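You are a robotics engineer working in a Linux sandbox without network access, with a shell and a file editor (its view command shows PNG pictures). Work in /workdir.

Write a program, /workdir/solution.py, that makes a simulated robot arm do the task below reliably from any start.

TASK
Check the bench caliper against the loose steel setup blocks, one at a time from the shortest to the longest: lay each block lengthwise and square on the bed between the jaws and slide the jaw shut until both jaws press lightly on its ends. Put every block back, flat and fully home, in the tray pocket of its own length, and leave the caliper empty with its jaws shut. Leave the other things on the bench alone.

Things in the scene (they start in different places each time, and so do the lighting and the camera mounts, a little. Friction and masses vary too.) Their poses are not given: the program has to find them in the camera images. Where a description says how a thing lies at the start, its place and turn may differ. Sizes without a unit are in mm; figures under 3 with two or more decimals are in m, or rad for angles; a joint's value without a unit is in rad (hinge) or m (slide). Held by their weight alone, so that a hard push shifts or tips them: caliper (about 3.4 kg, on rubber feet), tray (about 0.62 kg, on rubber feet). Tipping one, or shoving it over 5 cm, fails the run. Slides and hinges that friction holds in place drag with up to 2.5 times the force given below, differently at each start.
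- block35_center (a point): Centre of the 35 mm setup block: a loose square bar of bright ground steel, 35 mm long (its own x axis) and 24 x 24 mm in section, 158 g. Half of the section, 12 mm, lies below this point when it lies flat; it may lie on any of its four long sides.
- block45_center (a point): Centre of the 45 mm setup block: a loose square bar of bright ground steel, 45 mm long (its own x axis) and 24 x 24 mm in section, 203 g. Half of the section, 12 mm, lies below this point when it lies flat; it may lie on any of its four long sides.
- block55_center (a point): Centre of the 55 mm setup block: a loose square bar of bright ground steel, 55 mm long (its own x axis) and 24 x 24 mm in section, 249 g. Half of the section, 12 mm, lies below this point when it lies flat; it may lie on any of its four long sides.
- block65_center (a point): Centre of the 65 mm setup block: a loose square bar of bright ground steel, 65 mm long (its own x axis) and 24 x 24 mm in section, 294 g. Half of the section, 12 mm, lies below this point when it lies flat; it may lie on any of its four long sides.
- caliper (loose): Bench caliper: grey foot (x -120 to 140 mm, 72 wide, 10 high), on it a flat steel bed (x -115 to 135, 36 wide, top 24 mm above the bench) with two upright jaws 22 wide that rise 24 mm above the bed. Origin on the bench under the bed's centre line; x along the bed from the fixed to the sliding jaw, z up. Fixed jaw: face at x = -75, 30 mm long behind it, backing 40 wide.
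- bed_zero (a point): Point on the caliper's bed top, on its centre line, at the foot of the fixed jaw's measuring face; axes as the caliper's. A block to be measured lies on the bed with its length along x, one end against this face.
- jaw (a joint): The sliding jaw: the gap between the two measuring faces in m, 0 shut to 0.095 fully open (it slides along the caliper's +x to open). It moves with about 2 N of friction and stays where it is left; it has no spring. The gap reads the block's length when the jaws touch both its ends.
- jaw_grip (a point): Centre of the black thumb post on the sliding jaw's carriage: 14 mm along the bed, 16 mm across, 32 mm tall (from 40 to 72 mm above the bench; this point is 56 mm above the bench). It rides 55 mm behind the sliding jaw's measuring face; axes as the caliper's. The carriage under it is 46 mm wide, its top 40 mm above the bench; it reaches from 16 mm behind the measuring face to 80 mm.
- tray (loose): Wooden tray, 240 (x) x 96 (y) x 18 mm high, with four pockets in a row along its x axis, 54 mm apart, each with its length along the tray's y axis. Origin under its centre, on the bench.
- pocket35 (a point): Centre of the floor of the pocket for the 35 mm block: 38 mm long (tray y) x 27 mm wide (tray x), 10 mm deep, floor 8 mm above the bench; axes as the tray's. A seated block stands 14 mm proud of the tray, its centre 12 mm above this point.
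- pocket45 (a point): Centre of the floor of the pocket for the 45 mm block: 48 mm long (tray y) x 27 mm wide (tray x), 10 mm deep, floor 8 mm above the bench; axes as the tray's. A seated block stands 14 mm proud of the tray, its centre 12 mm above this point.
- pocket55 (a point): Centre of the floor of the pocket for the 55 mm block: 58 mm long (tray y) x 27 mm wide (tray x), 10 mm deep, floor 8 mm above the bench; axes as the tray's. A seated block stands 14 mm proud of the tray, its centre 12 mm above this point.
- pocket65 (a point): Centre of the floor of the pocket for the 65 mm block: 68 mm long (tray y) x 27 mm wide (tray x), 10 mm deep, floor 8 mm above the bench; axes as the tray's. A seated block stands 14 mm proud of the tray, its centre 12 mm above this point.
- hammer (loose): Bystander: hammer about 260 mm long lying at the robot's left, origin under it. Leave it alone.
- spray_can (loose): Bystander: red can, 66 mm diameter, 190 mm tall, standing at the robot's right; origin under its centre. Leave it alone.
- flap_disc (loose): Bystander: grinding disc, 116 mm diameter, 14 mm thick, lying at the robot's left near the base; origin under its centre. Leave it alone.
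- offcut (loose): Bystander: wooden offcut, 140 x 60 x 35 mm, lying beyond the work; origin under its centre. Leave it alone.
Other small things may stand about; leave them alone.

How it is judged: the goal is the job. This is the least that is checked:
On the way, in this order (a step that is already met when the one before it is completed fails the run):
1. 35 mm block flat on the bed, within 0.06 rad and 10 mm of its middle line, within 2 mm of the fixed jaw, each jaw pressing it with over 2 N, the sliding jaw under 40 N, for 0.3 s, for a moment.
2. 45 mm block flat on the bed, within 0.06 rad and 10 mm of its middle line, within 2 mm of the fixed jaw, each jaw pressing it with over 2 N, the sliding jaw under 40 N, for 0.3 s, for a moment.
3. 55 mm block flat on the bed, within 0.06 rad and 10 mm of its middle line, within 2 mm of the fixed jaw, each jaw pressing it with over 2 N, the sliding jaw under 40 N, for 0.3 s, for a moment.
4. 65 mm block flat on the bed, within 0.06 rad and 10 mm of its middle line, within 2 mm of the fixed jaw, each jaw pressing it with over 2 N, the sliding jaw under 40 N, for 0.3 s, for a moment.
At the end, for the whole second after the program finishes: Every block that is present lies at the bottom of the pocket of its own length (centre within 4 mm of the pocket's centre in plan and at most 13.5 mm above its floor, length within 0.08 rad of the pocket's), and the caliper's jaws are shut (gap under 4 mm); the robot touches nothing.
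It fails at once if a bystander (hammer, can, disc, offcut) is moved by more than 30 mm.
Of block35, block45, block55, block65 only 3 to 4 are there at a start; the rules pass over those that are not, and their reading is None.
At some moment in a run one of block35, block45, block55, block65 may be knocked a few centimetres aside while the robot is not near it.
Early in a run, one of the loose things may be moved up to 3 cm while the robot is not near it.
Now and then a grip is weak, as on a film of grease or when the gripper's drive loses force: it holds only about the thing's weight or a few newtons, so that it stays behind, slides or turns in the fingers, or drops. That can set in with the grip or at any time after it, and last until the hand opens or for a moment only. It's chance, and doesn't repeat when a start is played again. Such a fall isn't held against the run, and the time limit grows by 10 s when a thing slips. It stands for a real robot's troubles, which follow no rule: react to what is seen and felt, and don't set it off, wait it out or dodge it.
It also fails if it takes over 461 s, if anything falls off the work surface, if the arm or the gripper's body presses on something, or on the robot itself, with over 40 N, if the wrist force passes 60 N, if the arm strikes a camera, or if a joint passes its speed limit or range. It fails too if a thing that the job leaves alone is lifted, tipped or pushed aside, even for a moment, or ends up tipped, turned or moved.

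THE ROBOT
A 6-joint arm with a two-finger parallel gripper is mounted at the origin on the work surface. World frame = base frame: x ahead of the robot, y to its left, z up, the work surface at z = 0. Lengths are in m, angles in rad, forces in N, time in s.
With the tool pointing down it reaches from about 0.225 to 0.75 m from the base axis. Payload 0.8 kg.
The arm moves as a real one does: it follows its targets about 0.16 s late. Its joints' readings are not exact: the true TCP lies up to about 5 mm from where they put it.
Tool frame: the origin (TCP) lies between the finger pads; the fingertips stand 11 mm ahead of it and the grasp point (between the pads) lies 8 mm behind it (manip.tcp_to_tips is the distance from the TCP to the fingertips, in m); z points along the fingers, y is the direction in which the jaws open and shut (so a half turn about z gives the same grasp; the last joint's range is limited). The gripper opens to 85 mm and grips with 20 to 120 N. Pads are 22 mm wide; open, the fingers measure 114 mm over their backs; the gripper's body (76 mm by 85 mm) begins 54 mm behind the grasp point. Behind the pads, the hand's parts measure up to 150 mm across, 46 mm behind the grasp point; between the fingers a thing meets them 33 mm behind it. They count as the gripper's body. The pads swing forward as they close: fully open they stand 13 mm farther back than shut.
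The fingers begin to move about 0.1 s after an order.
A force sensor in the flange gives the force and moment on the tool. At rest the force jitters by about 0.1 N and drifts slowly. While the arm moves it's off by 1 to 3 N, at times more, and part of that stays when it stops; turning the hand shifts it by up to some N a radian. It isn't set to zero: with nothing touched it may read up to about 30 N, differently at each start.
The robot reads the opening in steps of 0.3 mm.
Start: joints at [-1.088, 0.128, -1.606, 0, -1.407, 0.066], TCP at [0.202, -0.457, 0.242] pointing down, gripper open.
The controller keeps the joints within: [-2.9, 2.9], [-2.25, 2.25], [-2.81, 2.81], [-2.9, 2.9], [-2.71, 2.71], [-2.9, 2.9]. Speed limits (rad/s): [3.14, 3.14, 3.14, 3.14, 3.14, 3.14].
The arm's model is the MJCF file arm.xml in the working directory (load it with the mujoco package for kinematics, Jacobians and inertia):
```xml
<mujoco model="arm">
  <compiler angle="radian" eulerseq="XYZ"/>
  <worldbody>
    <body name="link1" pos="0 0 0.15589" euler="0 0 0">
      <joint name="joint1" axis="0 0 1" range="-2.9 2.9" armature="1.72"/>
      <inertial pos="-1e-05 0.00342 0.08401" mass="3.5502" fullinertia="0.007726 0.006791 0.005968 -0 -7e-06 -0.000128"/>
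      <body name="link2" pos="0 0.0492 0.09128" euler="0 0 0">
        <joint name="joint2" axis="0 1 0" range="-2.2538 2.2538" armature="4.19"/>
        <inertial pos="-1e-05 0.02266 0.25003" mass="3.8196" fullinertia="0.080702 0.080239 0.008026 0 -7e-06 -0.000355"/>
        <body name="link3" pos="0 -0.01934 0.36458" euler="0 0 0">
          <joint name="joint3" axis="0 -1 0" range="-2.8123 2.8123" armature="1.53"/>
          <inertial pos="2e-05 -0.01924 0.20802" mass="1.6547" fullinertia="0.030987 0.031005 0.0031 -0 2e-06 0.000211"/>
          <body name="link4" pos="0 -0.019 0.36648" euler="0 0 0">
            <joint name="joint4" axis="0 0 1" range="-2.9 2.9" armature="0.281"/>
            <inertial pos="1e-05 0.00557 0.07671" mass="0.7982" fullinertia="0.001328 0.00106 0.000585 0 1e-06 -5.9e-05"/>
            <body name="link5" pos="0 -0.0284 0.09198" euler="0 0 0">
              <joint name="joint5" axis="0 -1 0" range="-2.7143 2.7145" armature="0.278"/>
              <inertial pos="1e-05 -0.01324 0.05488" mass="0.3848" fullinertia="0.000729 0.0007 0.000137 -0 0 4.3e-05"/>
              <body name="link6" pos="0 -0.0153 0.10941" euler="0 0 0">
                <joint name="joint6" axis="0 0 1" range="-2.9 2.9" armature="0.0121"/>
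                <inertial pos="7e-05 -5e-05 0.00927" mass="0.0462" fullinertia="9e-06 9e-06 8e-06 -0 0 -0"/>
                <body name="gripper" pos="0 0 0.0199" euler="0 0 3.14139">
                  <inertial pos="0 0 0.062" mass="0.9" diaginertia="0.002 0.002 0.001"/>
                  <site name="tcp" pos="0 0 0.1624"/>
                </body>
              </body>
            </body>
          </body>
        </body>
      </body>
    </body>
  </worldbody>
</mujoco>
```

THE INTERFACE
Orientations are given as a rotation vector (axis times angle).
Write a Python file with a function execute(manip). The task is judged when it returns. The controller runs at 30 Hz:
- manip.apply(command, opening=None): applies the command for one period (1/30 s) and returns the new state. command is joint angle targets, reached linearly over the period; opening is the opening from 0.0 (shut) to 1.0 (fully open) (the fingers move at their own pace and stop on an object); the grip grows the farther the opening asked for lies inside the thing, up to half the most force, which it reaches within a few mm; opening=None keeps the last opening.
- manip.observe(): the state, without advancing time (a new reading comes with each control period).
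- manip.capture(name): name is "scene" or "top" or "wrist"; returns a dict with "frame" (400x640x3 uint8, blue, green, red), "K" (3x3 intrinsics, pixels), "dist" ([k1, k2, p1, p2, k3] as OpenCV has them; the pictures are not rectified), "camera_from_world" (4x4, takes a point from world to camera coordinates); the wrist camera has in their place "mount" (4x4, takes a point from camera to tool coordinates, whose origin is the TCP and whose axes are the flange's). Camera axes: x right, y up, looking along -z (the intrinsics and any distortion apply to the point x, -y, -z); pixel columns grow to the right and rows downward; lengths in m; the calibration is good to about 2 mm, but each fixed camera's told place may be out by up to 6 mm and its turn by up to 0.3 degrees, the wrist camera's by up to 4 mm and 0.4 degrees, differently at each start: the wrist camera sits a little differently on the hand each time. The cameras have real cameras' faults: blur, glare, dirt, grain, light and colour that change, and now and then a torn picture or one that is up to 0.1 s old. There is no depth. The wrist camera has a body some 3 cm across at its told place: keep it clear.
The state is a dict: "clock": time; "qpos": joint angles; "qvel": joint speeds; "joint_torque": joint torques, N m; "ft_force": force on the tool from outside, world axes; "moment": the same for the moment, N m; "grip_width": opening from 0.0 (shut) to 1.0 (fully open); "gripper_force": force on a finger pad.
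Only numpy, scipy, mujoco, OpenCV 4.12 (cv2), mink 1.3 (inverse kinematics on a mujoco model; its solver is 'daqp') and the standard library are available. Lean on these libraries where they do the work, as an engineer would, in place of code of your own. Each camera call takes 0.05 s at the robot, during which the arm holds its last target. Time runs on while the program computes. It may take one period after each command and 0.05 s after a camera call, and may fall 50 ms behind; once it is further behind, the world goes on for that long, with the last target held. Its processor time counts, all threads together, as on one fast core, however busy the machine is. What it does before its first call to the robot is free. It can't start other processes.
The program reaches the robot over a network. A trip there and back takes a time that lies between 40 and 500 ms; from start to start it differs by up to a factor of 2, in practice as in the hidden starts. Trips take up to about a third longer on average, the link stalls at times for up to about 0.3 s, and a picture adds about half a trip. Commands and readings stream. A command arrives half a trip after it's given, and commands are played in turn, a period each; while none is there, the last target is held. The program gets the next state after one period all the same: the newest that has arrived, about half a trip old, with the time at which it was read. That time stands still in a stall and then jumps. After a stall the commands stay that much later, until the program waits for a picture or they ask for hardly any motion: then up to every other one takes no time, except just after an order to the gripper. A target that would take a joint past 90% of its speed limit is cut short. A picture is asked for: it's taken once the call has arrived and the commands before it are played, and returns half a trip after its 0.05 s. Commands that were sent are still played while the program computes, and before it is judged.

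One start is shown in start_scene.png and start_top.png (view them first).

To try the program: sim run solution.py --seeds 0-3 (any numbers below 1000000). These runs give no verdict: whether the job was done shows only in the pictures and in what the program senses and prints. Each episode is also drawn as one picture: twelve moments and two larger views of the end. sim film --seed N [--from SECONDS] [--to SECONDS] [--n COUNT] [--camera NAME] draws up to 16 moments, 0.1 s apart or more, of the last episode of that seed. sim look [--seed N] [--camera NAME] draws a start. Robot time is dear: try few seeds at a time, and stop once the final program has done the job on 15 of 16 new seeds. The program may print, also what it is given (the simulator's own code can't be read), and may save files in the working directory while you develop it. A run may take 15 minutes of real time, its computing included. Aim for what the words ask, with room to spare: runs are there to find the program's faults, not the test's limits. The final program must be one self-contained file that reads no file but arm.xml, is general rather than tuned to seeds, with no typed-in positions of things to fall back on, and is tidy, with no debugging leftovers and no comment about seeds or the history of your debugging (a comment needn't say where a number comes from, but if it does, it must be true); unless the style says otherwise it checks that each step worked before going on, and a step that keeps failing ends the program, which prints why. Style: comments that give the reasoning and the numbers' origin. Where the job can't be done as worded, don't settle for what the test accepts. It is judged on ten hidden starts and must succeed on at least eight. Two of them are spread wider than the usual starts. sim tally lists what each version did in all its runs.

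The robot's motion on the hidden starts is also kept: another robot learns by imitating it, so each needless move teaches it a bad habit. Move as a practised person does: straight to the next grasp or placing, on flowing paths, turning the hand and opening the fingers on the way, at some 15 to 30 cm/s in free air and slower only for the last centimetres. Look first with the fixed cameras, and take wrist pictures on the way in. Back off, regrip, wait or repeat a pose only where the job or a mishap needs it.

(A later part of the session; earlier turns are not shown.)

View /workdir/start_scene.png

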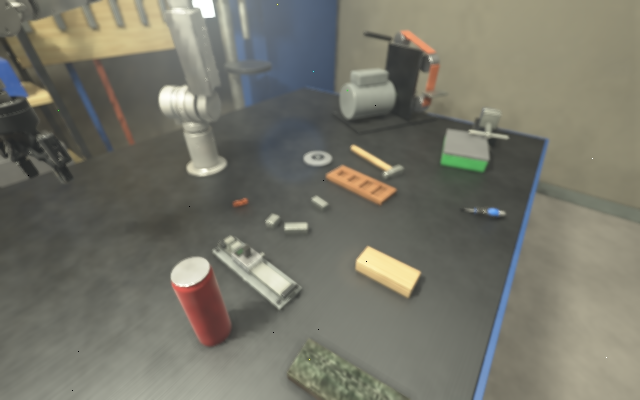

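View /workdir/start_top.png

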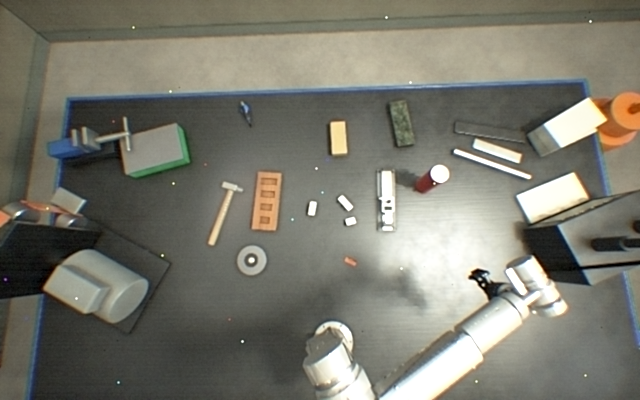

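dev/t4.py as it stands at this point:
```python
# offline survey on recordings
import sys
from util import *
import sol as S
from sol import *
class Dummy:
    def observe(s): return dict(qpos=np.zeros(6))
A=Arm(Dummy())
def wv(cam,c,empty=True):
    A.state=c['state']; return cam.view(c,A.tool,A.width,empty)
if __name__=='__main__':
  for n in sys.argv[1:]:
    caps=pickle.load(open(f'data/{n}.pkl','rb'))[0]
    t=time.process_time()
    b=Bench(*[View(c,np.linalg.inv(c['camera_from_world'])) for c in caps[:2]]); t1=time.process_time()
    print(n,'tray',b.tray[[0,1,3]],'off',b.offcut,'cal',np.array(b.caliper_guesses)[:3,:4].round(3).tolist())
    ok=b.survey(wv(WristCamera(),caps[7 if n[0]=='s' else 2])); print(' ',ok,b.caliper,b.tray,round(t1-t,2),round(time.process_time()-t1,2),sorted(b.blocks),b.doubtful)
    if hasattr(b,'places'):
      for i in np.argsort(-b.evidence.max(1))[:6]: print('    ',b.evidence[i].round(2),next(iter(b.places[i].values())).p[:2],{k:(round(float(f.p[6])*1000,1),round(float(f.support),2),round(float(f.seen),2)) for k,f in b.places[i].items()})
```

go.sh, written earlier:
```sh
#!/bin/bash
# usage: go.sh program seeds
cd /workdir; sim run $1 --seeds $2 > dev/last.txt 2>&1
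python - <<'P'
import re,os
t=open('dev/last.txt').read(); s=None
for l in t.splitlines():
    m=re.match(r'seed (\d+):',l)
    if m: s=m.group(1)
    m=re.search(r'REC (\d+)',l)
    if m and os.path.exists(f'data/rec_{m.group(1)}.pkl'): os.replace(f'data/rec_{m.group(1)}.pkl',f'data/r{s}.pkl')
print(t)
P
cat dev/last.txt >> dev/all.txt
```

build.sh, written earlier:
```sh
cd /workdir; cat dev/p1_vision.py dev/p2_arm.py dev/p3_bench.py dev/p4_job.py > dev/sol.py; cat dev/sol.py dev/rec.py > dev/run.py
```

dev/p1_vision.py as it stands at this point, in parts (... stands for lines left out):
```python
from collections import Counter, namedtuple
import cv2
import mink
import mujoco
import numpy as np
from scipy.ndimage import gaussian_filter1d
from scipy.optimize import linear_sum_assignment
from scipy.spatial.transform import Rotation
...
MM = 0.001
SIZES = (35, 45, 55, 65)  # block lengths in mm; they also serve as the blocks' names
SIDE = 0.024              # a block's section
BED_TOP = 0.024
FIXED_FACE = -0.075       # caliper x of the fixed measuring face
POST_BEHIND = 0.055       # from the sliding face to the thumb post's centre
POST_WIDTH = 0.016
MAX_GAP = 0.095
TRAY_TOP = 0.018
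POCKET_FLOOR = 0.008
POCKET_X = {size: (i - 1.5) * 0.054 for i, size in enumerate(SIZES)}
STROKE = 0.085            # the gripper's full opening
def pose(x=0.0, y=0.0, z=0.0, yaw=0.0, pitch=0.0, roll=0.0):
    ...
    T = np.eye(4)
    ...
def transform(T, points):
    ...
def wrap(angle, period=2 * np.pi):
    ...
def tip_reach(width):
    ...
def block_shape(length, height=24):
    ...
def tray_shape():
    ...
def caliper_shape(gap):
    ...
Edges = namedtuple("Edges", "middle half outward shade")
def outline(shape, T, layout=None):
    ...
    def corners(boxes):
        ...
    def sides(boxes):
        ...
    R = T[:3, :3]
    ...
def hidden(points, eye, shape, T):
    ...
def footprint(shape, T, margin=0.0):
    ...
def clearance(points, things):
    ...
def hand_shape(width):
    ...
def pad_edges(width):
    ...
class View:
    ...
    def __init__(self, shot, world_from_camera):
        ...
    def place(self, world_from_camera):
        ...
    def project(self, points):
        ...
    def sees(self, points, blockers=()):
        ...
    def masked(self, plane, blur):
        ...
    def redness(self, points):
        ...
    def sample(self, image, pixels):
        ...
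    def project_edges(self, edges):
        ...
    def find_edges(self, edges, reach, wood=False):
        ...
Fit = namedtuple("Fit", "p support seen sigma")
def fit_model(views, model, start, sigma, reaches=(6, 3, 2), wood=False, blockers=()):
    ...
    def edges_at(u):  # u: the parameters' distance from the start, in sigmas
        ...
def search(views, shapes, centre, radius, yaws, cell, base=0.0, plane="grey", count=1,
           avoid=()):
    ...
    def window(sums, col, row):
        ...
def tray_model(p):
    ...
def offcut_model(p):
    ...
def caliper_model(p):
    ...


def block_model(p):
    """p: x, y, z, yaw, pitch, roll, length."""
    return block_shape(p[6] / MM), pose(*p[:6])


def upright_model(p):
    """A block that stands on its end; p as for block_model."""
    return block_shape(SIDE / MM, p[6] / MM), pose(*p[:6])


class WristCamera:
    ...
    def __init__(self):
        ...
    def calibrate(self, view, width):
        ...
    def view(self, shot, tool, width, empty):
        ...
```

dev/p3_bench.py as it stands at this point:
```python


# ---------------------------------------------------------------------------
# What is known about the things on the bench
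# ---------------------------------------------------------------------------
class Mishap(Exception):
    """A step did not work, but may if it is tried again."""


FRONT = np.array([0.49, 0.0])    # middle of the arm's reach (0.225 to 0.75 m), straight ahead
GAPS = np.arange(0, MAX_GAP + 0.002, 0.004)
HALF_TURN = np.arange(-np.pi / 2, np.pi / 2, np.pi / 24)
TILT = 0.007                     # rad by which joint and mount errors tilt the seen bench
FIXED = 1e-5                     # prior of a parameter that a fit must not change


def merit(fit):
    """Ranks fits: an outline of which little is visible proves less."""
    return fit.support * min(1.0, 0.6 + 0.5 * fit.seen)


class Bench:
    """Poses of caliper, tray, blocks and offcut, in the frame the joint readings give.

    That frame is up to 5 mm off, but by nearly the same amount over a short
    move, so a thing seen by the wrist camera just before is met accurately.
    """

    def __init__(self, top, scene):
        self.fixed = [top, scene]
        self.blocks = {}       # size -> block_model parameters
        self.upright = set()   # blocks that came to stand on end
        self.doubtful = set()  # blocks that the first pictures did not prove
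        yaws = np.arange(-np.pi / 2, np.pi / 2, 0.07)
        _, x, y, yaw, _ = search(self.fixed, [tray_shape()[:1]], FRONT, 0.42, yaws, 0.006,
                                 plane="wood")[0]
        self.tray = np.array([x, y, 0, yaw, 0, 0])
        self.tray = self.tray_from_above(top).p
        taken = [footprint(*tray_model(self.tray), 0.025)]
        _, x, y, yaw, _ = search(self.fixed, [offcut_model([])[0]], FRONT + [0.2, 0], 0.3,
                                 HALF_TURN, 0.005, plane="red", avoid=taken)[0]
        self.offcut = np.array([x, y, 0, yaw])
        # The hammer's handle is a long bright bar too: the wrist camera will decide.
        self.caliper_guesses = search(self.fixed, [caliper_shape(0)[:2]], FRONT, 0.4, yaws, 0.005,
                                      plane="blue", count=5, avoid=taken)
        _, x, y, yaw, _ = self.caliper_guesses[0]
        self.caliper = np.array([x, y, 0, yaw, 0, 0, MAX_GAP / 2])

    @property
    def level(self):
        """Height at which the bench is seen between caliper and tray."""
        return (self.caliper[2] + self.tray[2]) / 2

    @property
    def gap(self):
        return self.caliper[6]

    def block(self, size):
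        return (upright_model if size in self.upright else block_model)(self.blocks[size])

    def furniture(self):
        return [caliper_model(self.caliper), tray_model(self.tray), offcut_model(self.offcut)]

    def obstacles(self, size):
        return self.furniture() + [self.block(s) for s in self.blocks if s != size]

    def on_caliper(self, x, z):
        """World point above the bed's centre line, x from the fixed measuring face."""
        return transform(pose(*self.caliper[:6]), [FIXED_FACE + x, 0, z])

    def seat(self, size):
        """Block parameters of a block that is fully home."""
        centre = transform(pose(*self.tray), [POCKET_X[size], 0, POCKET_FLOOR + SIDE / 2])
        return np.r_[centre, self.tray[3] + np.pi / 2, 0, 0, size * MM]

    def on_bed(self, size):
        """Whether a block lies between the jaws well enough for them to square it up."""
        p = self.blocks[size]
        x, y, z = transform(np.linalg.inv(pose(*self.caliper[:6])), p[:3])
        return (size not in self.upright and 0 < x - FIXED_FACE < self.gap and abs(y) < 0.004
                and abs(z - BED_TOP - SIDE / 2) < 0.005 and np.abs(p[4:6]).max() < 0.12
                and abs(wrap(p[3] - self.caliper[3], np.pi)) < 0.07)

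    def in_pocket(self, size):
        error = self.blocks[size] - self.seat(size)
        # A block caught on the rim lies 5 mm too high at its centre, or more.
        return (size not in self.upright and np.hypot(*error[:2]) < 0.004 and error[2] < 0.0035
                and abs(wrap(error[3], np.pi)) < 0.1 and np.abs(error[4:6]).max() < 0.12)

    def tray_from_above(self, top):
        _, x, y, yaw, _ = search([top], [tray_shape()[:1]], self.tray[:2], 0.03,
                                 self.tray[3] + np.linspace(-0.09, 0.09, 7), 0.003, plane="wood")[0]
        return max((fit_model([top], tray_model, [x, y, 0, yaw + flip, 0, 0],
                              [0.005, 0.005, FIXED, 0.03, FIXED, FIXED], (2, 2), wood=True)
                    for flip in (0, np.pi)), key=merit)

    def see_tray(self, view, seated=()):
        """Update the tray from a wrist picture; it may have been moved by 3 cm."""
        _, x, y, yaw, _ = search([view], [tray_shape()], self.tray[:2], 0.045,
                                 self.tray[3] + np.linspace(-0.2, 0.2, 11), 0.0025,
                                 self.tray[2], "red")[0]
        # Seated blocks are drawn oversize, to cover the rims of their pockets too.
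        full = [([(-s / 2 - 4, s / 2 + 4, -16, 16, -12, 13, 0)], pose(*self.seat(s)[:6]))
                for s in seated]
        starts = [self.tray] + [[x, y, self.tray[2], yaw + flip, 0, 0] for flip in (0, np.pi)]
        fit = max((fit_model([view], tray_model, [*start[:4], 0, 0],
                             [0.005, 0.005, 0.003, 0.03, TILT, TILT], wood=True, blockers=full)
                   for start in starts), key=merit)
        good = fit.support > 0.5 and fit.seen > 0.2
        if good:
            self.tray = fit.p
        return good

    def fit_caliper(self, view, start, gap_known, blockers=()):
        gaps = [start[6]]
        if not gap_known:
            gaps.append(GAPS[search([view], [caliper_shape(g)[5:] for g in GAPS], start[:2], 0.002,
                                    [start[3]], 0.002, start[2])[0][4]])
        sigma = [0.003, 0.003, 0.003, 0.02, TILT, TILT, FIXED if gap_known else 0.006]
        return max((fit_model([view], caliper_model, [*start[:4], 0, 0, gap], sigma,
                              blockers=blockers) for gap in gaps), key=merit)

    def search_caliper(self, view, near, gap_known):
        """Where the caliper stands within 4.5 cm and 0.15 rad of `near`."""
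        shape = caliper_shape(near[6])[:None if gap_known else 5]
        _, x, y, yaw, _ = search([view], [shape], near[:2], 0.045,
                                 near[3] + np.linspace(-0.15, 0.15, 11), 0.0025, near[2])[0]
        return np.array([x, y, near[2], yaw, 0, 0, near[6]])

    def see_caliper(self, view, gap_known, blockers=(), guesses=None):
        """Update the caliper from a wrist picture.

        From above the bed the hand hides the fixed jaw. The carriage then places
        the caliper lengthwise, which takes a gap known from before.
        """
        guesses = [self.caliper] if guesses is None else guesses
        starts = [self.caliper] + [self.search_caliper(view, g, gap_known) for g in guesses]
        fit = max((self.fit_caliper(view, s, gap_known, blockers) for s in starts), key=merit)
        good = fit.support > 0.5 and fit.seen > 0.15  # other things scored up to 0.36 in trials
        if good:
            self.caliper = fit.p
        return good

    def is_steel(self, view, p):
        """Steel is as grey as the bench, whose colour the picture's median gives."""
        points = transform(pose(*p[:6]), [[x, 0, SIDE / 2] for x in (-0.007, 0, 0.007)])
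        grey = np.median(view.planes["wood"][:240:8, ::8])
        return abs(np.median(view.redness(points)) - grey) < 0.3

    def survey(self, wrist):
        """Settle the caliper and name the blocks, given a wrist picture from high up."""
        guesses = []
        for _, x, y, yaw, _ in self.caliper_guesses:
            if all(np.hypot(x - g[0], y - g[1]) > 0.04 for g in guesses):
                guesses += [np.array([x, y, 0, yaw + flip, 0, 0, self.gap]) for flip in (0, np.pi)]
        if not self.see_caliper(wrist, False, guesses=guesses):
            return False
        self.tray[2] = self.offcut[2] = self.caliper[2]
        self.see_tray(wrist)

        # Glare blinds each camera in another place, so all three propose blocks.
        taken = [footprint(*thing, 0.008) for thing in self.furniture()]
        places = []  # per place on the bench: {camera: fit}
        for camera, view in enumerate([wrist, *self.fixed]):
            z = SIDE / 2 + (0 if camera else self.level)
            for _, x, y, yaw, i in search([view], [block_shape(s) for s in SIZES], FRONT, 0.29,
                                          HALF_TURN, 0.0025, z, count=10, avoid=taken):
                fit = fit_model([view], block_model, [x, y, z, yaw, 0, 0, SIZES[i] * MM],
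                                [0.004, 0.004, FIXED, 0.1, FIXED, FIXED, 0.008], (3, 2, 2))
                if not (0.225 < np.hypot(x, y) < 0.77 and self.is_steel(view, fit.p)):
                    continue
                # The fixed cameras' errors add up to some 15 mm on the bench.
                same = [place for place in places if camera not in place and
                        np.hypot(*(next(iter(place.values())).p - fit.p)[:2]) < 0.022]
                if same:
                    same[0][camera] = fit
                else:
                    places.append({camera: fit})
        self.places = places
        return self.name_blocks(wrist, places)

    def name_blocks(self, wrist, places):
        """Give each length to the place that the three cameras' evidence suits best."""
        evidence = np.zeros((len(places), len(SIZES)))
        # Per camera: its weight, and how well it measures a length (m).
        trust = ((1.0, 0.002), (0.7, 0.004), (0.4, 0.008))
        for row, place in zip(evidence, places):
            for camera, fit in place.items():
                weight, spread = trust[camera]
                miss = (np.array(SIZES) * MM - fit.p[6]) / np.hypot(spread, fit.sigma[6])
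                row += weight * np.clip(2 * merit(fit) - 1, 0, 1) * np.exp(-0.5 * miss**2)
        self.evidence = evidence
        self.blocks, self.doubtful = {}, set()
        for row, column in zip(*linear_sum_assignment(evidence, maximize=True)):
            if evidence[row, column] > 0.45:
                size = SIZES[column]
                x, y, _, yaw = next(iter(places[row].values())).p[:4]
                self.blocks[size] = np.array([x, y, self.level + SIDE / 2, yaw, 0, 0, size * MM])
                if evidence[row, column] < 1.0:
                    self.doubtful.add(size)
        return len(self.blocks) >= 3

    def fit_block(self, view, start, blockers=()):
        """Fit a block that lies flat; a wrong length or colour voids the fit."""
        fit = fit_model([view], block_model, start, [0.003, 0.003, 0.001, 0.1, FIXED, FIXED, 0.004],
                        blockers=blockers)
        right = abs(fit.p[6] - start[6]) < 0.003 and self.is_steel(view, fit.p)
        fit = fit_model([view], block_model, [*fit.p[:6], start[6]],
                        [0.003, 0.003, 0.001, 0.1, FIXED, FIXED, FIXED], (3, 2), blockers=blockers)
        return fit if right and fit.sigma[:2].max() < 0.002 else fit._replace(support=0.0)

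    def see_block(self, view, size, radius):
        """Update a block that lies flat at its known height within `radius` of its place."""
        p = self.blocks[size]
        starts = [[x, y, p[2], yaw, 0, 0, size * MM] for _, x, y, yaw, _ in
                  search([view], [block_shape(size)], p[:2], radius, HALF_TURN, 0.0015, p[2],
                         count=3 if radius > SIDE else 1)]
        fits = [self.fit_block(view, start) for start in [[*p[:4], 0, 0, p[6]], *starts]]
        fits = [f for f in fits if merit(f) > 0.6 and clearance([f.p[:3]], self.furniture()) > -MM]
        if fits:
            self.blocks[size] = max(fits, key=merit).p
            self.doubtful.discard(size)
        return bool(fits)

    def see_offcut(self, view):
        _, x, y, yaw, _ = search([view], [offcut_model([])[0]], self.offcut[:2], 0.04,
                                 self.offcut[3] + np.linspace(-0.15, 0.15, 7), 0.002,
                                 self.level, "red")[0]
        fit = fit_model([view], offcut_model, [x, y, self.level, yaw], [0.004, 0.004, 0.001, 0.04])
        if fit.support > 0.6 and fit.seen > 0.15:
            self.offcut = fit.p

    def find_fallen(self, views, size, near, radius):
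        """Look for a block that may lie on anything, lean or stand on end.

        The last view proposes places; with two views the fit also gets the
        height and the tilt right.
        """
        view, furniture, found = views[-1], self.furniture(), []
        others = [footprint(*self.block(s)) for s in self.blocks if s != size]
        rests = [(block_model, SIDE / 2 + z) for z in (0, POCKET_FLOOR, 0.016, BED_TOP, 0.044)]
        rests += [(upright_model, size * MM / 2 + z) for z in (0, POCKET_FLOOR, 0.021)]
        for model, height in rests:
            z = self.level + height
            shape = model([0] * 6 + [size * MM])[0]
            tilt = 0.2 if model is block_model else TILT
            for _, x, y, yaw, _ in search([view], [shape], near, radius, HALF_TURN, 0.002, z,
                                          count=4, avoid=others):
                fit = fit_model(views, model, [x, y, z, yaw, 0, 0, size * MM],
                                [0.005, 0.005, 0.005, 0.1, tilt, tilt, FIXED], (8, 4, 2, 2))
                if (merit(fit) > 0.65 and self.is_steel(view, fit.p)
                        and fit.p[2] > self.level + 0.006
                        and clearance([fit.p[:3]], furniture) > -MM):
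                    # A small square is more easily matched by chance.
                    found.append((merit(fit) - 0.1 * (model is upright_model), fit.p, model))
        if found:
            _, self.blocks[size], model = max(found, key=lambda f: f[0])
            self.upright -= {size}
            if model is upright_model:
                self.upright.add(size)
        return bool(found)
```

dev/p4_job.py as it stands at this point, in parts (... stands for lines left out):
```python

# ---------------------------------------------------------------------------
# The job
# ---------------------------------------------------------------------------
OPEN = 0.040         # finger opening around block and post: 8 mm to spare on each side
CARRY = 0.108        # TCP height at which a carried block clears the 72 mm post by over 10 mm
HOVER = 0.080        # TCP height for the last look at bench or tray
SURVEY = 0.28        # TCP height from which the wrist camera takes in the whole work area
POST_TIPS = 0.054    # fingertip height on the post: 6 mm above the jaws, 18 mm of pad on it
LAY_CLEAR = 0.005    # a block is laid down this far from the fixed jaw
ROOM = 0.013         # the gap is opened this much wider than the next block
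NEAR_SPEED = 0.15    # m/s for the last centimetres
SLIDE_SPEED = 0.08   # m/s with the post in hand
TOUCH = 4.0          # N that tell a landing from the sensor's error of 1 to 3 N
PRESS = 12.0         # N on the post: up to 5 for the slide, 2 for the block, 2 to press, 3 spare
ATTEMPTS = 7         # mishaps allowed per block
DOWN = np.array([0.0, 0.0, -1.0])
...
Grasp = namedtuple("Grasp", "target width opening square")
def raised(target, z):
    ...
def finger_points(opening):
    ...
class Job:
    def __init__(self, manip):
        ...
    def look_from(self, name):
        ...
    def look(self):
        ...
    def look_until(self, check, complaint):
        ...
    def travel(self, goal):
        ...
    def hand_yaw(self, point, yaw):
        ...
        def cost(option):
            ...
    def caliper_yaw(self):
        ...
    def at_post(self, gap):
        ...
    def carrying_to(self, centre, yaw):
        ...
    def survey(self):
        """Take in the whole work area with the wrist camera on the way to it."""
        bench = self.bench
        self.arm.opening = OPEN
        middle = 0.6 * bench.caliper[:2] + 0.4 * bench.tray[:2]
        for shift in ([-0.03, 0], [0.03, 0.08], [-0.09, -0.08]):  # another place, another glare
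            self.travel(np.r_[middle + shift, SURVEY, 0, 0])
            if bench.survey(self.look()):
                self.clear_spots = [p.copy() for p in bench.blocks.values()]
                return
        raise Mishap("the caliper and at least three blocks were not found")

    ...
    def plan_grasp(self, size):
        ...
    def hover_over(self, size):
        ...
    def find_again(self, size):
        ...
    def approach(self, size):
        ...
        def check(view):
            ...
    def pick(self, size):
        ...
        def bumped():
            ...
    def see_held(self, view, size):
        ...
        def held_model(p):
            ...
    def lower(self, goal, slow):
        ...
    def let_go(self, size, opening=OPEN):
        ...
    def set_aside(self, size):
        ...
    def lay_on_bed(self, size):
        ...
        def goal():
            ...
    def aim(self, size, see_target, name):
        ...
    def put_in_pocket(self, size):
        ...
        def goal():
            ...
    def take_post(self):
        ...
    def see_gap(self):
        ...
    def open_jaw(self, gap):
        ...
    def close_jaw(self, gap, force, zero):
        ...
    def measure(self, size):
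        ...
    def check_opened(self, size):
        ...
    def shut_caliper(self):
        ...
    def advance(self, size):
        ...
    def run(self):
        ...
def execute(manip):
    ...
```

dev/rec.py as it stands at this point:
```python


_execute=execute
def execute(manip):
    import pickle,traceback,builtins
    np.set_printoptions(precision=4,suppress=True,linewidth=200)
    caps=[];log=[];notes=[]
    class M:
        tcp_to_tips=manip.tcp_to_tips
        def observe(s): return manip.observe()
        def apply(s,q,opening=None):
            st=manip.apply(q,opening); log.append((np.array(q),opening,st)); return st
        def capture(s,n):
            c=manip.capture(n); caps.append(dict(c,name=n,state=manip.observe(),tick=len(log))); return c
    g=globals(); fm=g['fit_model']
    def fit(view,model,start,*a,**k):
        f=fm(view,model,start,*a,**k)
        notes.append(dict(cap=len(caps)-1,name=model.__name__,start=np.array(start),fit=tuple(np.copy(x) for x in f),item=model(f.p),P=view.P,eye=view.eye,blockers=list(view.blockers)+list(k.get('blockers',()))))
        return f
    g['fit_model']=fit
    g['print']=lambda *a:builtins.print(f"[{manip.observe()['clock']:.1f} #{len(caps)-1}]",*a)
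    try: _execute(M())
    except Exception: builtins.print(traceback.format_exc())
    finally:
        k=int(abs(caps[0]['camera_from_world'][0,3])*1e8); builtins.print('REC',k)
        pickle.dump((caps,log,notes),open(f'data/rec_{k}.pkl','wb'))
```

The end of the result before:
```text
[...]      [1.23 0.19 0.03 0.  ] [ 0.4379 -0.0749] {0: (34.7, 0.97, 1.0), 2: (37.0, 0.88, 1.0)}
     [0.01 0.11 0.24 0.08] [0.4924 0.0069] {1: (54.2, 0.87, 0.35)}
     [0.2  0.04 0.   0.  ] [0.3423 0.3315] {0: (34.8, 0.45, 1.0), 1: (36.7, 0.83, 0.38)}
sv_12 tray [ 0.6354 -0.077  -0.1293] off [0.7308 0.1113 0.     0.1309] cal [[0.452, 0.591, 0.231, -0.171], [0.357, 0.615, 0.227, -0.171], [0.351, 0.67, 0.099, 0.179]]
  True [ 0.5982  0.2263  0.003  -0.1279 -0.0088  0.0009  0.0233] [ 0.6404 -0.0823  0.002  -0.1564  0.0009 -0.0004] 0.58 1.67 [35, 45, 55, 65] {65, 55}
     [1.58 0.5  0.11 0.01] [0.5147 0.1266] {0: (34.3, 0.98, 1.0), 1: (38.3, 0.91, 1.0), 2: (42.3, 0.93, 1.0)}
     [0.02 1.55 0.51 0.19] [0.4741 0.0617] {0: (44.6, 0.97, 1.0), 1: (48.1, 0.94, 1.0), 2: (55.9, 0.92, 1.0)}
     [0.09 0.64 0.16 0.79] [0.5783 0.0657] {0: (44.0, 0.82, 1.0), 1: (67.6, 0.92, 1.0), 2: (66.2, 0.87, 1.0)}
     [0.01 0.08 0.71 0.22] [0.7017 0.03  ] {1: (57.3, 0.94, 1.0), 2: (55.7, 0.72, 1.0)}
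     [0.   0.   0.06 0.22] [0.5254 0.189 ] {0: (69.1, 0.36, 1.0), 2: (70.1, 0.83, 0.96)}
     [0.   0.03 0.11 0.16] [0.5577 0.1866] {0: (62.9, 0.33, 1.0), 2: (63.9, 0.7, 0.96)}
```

```bash
cd /workdir; cat > dev/ed.py <<'E'
class F:
    def __init__(s,p): s.p='/workdir/dev/'+p; s.t=open(s.p).read()
    def rep(s,a,b):
        assert s.t.count(a)==1,(a,s.t.count(a)); s.t=s.t.replace(a,b); s.save()
    def between(s,a,b,new):
        i=s.t.index(a); j=s.t.index(b,i) if b else len(s.t); s.t=s.t[:i]+new+s.t[j:]; s.save()
    def save(s): open(s.p,'w').write(s.t)
E
cd dev; python - <<'E'
from ed import F
f=F('p1_vision.py')
f.rep('''def upright_model''','''def blurred_model(p):
    """A block in a coarse picture, where bright things swell. p: as above, then the swelling."""
    x, y = (p[6] + p[7]) / 2 / MM, (SIDE + p[7]) / 2 / MM
    return [(-x, x, -y, y, -12, 12, 1)], pose(*p[:6])


def upright_model''')
f=F('p3_bench.py')
f.rep("        self.fixed = [top, scene]\n","        fixed = [top, scene]\n")
f.between("        # The hammer's handle","    @property",'''        taken.append(footprint(*offcut_model(self.offcut)))
        # The hammer's handle is a long bright bar too: the wrist camera will decide.
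        self.caliper_guesses = [np.array([x, y, 0, yaw, 0, 0, MAX_GAP / 2]) for _, x, y, yaw, _ in
                                search(fixed, [caliper_shape(0)[:2]], FRONT, 0.4, yaws, 0.005,
                                       plane="blue", count=8, avoid=taken)]
        self.caliper = self.caliper_guesses[0]
        self.proposals = [self.propose_blocks(view, taken) for view in fixed]

''')
f.t=f.t.replace("search(self.fixed,","search(fixed,")
f.rep("        self.tray = self.tray_from_above(top).p\n","")
f.rep("0.025)]\n","0.012)]\n")
f.between("        return max((fit_model([top]","    def see_tray",'''        return fit_model([top], tray_model, [x, y, 0, yaw, 0, 0],
                         [0.005, 0.005, FIXED, 0.03, FIXED, FIXED], (2, 2), wood=True)

''')
f.rep("yaw + flip, 0, 0] for flip in (0, np.pi)]\n        fit","wrap(yaw + flip), 0, 0]\n                                for flip in (0, np.pi)]\n        fit")
f.between("    def see_caliper","    def is_steel",'''    def see_caliper(self, view, gap_known, blockers=(), guesses=None):
        """Update the caliper from a wrist picture; it may have been moved by 3 cm.

        From above the bed a carried block hides the fixed jaw. The carriage then
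        places the caliper lengthwise, which takes a gap known from before.
        """
        fit = self.fit_caliper(view, self.caliper, gap_known, blockers)
        for guess in [self.caliper] if guesses is None else guesses:
            start = self.search_caliper(view, guess, gap_known)
            fit = max(fit, self.fit_caliper(view, start, gap_known, blockers), key=merit)
            if merit(fit) > 0.7:
                break
        good = fit.support > 0.5 and fit.seen > 0.15  # tray and hammer score under 0.4
        if good:
            self.caliper = fit.p
        return good

''')
f.between("    def survey","    def fit_block",'''    def propose_blocks(self, view, taken):
        """Fits of whatever looks like a block on the bench, within the arm's reach."""
        z = self.level + SIDE / 2
        fits = [fit_model([view], blurred_model, [x, y, z, yaw, 0, 0, SIZES[i] * MM, 0],
                          [0.004, 0.004, FIXED, 0.1, FIXED, FIXED, 0.012, 0.002 * view.eye[2]],
                          (3, 2, 2))
                for _, x, y, yaw, i in search([view], [block_shape(s) for s in SIZES], FRONT, 0.28,
                                              HALF_TURN, 0.0025, z, count=16, avoid=taken)
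                if 0.225 < np.hypot(x, y) < 0.78]
        return [fit for fit in fits if merit(fit) > 0.5 and self.is_steel(view, fit.p)]

    def farthest(self):
        """x of the farthest thing that the overview has to show."""
        low, high = sorted([self.caliper[1], self.tray[1]])
        return max([self.caliper[0] + 0.07] + [fit.p[0] + 0.04 for fit in self.proposals[0]
                                               if fit.support > 0.65 and low < fit.p[1] < high])

    def survey(self, wrist):
        """Settle the caliper and name the blocks, given a wrist picture from high up."""
        guesses = [guess + [0, 0, 0, flip, 0, 0, 0] for flip in (0, np.pi)
                   for guess in self.caliper_guesses]
        if not self.see_caliper(wrist, False, guesses=guesses):
            return False
        self.tray[2] = self.offcut[2] = self.caliper[2]
        self.see_tray(wrist)

        # Glare blinds each camera in another place, so all three get a say.
        furniture = self.furniture()
        close = self.propose_blocks(wrist, [footprint(*thing, 0.005) for thing in furniture])
        places = []  # per place on the bench: {camera: fit}, the best camera first
        for camera, fits in enumerate([close, *self.proposals]):
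            for fit in fits:
                # The fixed cameras' errors add up to some 15 mm on the bench.
                same = [place for place in places if camera not in place and
                        np.hypot(*(place[min(place)].p - fit.p)[:2]) < 0.022]
                if same:
                    same[0][camera] = fit
                elif clearance([[*fit.p[:2], self.level + 0.005]], furniture) > 0.005:
                    places.append({camera: fit})
        self.places = places
        self.name_blocks(places)
        return len(self.blocks) >= 3

    def name_blocks(self, places):
        """Give each length to the place that the cameras' evidence suits best."""
        evidence = np.zeros((len(places), len(SIZES)))
        trust = ((1.0, 0.002), (0.7, 0.004), (0.4, 0.008))  # per camera: weight, error of a length
        for row, place in zip(evidence, places):
            for camera, fit in place.items():
                weight, error = trust[camera]
                spread = np.hypot(error, fit.sigma[6])  # large if an end is out of sight
                miss = (np.array(SIZES) * MM - fit.p[6]) / spread
                row += weight * (2 * merit(fit) - 1) * np.exp(-0.5 * miss**2) * (error / spread)**0.5
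        self.evidence = evidence
        self.blocks, self.doubtful = {}, set()
        for row, column in zip(*linear_sum_assignment(evidence, maximize=True)):
            if evidence[row, column] > 0.45:
                size, place = SIZES[column], places[row]
                x, y, _, yaw = place[min(place)].p[:4]
                self.blocks[size] = np.array([x, y, self.level + SIDE / 2, yaw, 0, 0, size * MM])
                if evidence[row, column] < 1.0:
                    self.doubtful.add(size)

''')
f=F('p4_job.py')
f.between("        middle = 0.6","            if bench.survey",'''        # From this height the picture ends 0.23 m ahead of the hand.
        middle = np.array([bench.farthest() - 0.22, 0.6 * bench.caliper[1] + 0.4 * bench.tray[1]])
        for shift in ([0, 0], [0.05, 0.08], [-0.04, -0.08]):  # another place, another glare
            self.travel(np.r_[middle + shift, SURVEY, 0, 0])
''')
f.rep("SURVEY = 0.28 ","SURVEY = 0.32 ")
E
cd ..; sh dev/build.sh; python dev/t4.py sv_9 sv_11 sv_12 r1; time dev/go.sh dev/run.py 1
```

```text
sv_9 tray [ 0.5858 -0.2128  0.1092] off [0.8011 0.0298 0.     0.2618] cal [[0.568, 0.295, 0.0, 0.109], [0.593, 0.298, 0.0, 0.109], [0.589, -0.292, 0.0, 0.179]]
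  True [ 0.5687  0.2928 -0.0003  0.1261  0.0001 -0.0087  0.0851] [ 0.596  -0.2086  0.004   0.1705 -0.0002 -0.0145] 1.07 1.73 [35, 45, 55, 65] {45, 55}
     [1.5  0.27 0.13 0.04] [0.4614 0.0612] {0: (35.1, 0.99, 1.0), 1: (37.4, 0.95, 1.0), 2: (50.4, 0.7, 0.94)}
     [0.   0.   0.02 1.48] [0.5202 0.1252] {0: (64.9, 0.99, 1.0), 1: (66.6, 0.92, 1.0)}
     [0.05 0.59 0.06 0.  ] [ 0.7194 -0.0607] {1: (45.1, 0.95, 1.0)}
     [0.58 0.19 0.53 0.13] [0.5944 0.0062] {0: (31.4, 0.99, 0.75), 1: (57.2, 0.92, 1.0), 2: (36.3, 0.78, 0.62)}
     [0.   0.18 0.47 0.01] [ 0.3057 -0.0759] {1: (52.0, 0.95, 1.0)}
     [0.31 0.01 0.   0.  ] [0.5306 0.1087] {1: (30.2, 0.92, 0.75)}
sv_11 tray [ 0.5422  0.1615 -0.1708] off [ 0.757  -0.0183  0.      0.2618] cal [[0.435, -0.259, 0.0, -0.171], [0.692, -0.003, 0.0, 0.109], [0.481, 0.435, 0.0, -0.381]]
  True [ 0.4467 -0.2573  0.0034 -0.1905 -0.0013 -0.0031  0.0783] [ 0.5472  0.1718 -0.0002 -0.1443 -0.0052  0.0013] 1.04 0.58 [35, 45, 55, 65] set()
     [0.   0.1  1.83 0.37] [0.5848 0.055 ] {0: (55.1, 0.99, 1.0), 1: (55.8, 0.94, 1.0), 2: (60.2, 0.94, 1.0)}
     [0.14 1.79 0.32 0.03] [ 0.5651 -0.1189] {0: (44.9, 0.99, 1.0), 1: (46.7, 0.88, 1.0), 2: (47.0, 0.96, 1.0)}
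     [0.   0.01 0.14 1.62] [ 0.5096 -0.0217] {0: (64.7, 0.99, 1.0), 1: (66.2, 0.82, 0.67), 2: (67.0, 0.94, 1.0)}
     [1.27 0.18 0.02 0.  ] [ 0.4379 -0.0749] {0: (35.2, 0.99, 1.0), 2: (36.1, 0.92, 1.0)}
     [0.19 0.05 0.   0.  ] [0.3601 0.3319] {1: (36.8, 0.83, 0.38)}
     [0.01 0.1  0.17 0.07] [0.4926 0.0069] {1: (53.8, 0.87, 0.35)}
sv_12 tray [ 0.6384 -0.0926 -0.1708] off [0.7308 0.1113 0.     0.1309] cal [[0.591, 0.231, 0.0, -0.171], [0.615, 0.227, 0.0, -0.171], [0.64, 0.223, 0.0, -0.171]]
  True [ 0.5982  0.2263  0.003  -0.1279 -0.0088  0.0009  0.0233] [ 0.6403 -0.0821  0.0023 -0.1544  0.0003 -0.0003] 1.06 1.45 [35, 45, 55, 65] {65, 55}
     [1.83 0.38 0.09 0.01] [0.5147 0.1265] {0: (34.5, 0.99, 1.0), 1: (35.5, 0.98, 1.0), 2: (41.3, 0.94, 1.0)}
     [0.06 1.77 0.42 0.17] [0.4741 0.0617] {0: (45.1, 0.99, 1.0), 1: (45.7, 0.99, 1.0), 2: (54.9, 0.95, 1.0)}
     [0.17 0.37 0.32 0.96] [0.5779 0.0656] {0: (43.5, 0.83, 1.0), 1: (64.5, 0.98, 1.0), 2: (64.6, 0.92, 1.0)}
     [0.01 0.17 0.87 0.16] [0.7016 0.0302] {1: (54.7, 0.98, 1.0), 2: (55.1, 0.8, 1.0)}
     [0.   0.01 0.06 0.18] [0.5218 0.1828] {2: (70.4, 0.78, 1.0)}
     [0.05 0.13 0.01 0.  ] [0.6069 0.0738] {1: (43.2, 0.61, 0.89)}
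r1 tray [ 0.5044 -0.3126 -0.0308] off [ 0.77  -0.005  0.     0.   ] cal [[0.632, 0.198, 0.0, 0.179], [0.582, 0.397, 0.0, -0.031], [0.552, 0.398, 0.0, -0.031]]
  True [ 0.6459  0.1909 -0.0009  0.1866 -0.0031 -0.0045  0.0181] [ 0.5098 -0.3122  0.0024 -0.0299 -0.0076 -0.005 ] 0.97 1.69 [35, 45, 65] set()
     [1.69 0.49 0.08 0.  ] [0.6197 0.049 ] {0: (35.5, 0.99, 1.0), 1: (38.1, 0.98, 1.0), 2: (40.7, 0.92, 1.0)}
     [0.   0.   0.09 1.69] [0.5356 0.0584] {0: (64.8, 0.99, 1.0), 1: (64.7, 0.99, 1.0), 2: (68.4, 0.64, 1.0)}
     [0.07 1.52 0.04 0.  ] [ 0.524  -0.0634] {0: (44.2, 0.99, 1.0), 1: (44.4, 0.98, 1.0)}
     [0.02 0.11 0.2  0.09] [0.7458 0.1587] {2: (54.1, 0.76, 1.0)}
     [0.   0.   0.02 0.13] [0.3381 0.3296] {1: (64.4, 0.61, 0.92)}
     [0.01 0.02 0.06 0.11] [0.6949 0.1572] {0: (34.3, 0.51, 0.81), 2: (67.8, 0.67, 1.0)}
seed 1: ran (2.53 s, 0.33 s of it while the program computed)
  peaks (forces smoothed over 0.04 s; joint_speed as a share of its limit): {'wrist_N': 0.02, 'joint_speed': 0.0}
  printed:
    Traceback (most recent call last):
      File "/workdir/dev/run.py", line 1380, in execute
        try: _execute(M())
             ~~~~~~~~^^^^^
      File "/workdir/dev/run.py", line 1352, in execute
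        job = Job(manip)
      File "/workdir/dev/run.py", line 919, in __init__
        self.bench = Bench(self.look_from("top"), self.look_from("scene"))
                     ~~~~~^^^^^^^^^^^^^^^^^^^^^^^^^^^^^^^^^^^^^^^^^^^^^^^^
      File "/workdir/dev/run.py", line 651, in __init__
        self.proposals = [self.propose_blocks(view, taken) for view in fixed]
                          ~~~~~~~~~~~~~~~~~~~^^^^^^^^^^^^^
      File "/workdir/dev/run.py", line 760, in propose_blocks
        fits = [fit_model([view], blurred_model, [x, y, z, yaw, 0, 0, SIZES[i] * MM, 0],
                ~~~~~~~~~^^^^^^^^^^^^^^^^^^^^^^^^^^^^^^^^^^^^^^^^^^^^^^^^^^^^^^^^^^^^^^^
      File "/workdir/dev/run.py", line 1376, in fit
        notes.append(dict(cap=len(caps)-1,name=model.__name__,start=np.array(start),fit=tuple(np.copy(x) for x in f),item=model(f.p),P=view.P,eye=view.eye,blockers=list(view.blockers)+list(k.get('blockers',()))))
                                                                                                                                       ^^^^^^
    AttributeError: 'list' object has no attribute 'P'
    
    REC 5042298
1 run


real	0m6.769s
user	0m0.079s
sys	0m0.035s
```

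```bash
cd /workdir/dev; python - <<'E'
from ed import F
f=F('rec.py'); f.rep("        f=fm(view,model,start,*a,**k)\n","        f=fm(view,model,start,*a,**k); view=view[-1]\n")
f=F('p3_bench.py')
f.rep('''                elif clearance([[*fit.p[:2], self.level + 0.005]], furniture) > 0.005:
''','''                elif (clearance([[*fit.p[:2], self.level + 0.005]], furniture) > 0.005
                      and (not wrist.sees(fit.p[None, :3]) or self.is_steel(wrist, fit.p))):
''')
E
cd ..; sh dev/build.sh; wc -l dev/p*.py; time dev/go.sh dev/run.py 1
```

```text
  443 dev/p1_vision.py
  160 dev/p2_arm.py
  276 dev/p3_bench.py
   62 dev/p3_exp.py
  480 dev/p4_job.py
    9 dev/probe0.py
 1430 total
seed 1: ran (265.61 s, 5.62 s of it while the program computed)
  peaks (forces smoothed over 0.04 s; joint_speed as a share of its limit): {'wrist_N': 30.16, 'joint_speed': 0.46}
  printed:
    [5.0 #2] survey [ 0.6458  0.1907 -0.0007  0.1866 -0.0013 -0.004   0.0179] [ 0.5098 -0.3118  0.0028 -0.0335 -0.0032 -0.006 ] [0.0009 0.0022 0.0013] set() [1.6871 1.6757 1.5069 0.2024 0.1304 0.1121] [35, 45, 65]
    [12.1 #4] gap [ 0.6445  0.191  -0.004   0.1827 -0.0143 -0.0015  0.0463]
    [18.5 #6] held [-0.0008 -0.0002 -0.0092 -0.0002 -0.0545  0.    ] True
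    [20.9 #6] land -0.0021526003171801894 0.454228914568551
    [26.3 #7] press 0.001369741802299292 12.035347373636458
    [26.7 #7] held at 12.24819387427643 [-12.4519  -0.0935   0.8087]
    [29.8 #8] gap [ 0.6426  0.1915 -0.0026  0.1849 -0.0167  0.0004  0.0608]
    [31.2 #8] 35 mm block: the block slipped out of the fingers.
    [40.0 #10] 35 mm block: the block slipped out of the fingers.
    [54.5 #12] land 0.0018311387821070314 0.454228914568551
    [54.9 #12] 35 mm block: the block lay awkwardly and was moved into the open.
    [65.2 #14] land -0.0033279983336173616 0.454228914568551
    [65.7 #14] 35 mm block: the block lay awkwardly and was moved into the open.
    [75.0 #17] held [-0.0011 -0.0006 -0.0119 -0.0001 -0.0018  0.    ] True
    [78.5 #17] land -0.00019755606723461522 0.47050136417651434
    [82.8 #20] 45 mm block: the block is not where it was.
    [91.4 #23] held [-0.0007  0.0005 -0.0058 -0.0006 -0.0078 -0.    ] False
    [93.7 #23] land 0.0005095927504802089 0.4523862879688674
    [97.7 #24] press -0.003244922214148094 12.81492302137532
    [98.0 #24] 45 mm block: the pressure on the block did not hold.
    [113.4 #30] gap [ 0.6426  0.1909 -0.0042  0.1856 -0.0115 -0.0019  0.0566]
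    [118.4 #31] press 0.0004903631022416812 12.130290200082886
    [118.8 #31] held at 13.772753691626296 [-13.6093  -2.1259  -0.4685]
    [122.3 #32] gap [ 0.6416  0.1916 -0.0024  0.1849 -0.0106 -0.004   0.0792]
    [126.6 #33] held [-0.0002  0.0003 -0.0102  0.0003  0.0053 -0.    ] False
    [129.8 #33] land 0.00018768454888296038 0.4406953799776729
    [138.8 #36] held [-0.0011 -0.0005 -0.0064 -0.0013 -0.0012  0.    ] True
    [141.2 #36] land -0.003192607002557045 0.46647538377135456
    [145.4 #37] press -0.0027306080076570983 12.35949257309013
    [145.7 #37] 65 mm block: the pressure on the block did not hold.
    [156.5 #41] gap [ 0.6429  0.1908 -0.0045  0.1864 -0.0133 -0.0037  0.0768]
    [163.8 #43] held [-0.0006  0.0005 -0.0105 -0.0012  0.0005 -0.    ] False
    [166.6 #43] land 0.0013012776735728607 0.46647538377135456
    [172.2 #44] press 0.0007494509493649247 12.620932375104596
    [172.6 #44] held at 10.590997417767895 [-10.7688  -0.061    1.4414]
    [175.5 #45] gap [ 0.6404  0.1915 -0.0028  0.1866 -0.0118 -0.0027  0.0815]
    [180.0 #46] held [-0.0011 -0.     -0.0107 -0.0019  0.0028  0.    ] True
    [185.7 #46] land 0.0015477564578403533 0.5667027368399615
    [187.4 #48] 65 mm block: the block is not fully home.
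    [201.6 #50] land -0.005891339804440943 0.463661438049785
    [202.2 #50] 65 mm block: the block lay awkwardly and was moved into the open.
    [211.2 #53] held [ 0.0008  0.0003 -0.0109 -0.0013  0.0063 -0.    ] True
    [216.1 #53] land 0.0015372701391382984 0.4662037074075368
    [219.0 #55] 65 mm block: the block is not fully home.
    [232.9 #57] land -0.004786347448073904 0.5296335283834667
    [233.4 #57] 65 mm block: the block lay awkwardly and was moved into the open.
    [242.3 #60] held [ 0.0009  0.0001 -0.0108 -0.001   0.0078  0.    ] True
    [247.0 #60] land 0.0013010492229258083 0.4565449829436208
    [249.2 #62] 65 mm block: the block is not fully home.
    [262.8 #64] land -0.005569518792145591 0.46515367508367
    [263.2 #64] 65 mm block: the block lay awkwardly and was moved into the open.
    [263.3 #64] Giving up: the block lay awkwardly and was moved into the open.
    REC 5042298
seed 1 drawn, picture: /workdir/pics/film_10_1.png
1 run


real	8m28.569s
user	0m0.082s
sys	0m0.048s
```

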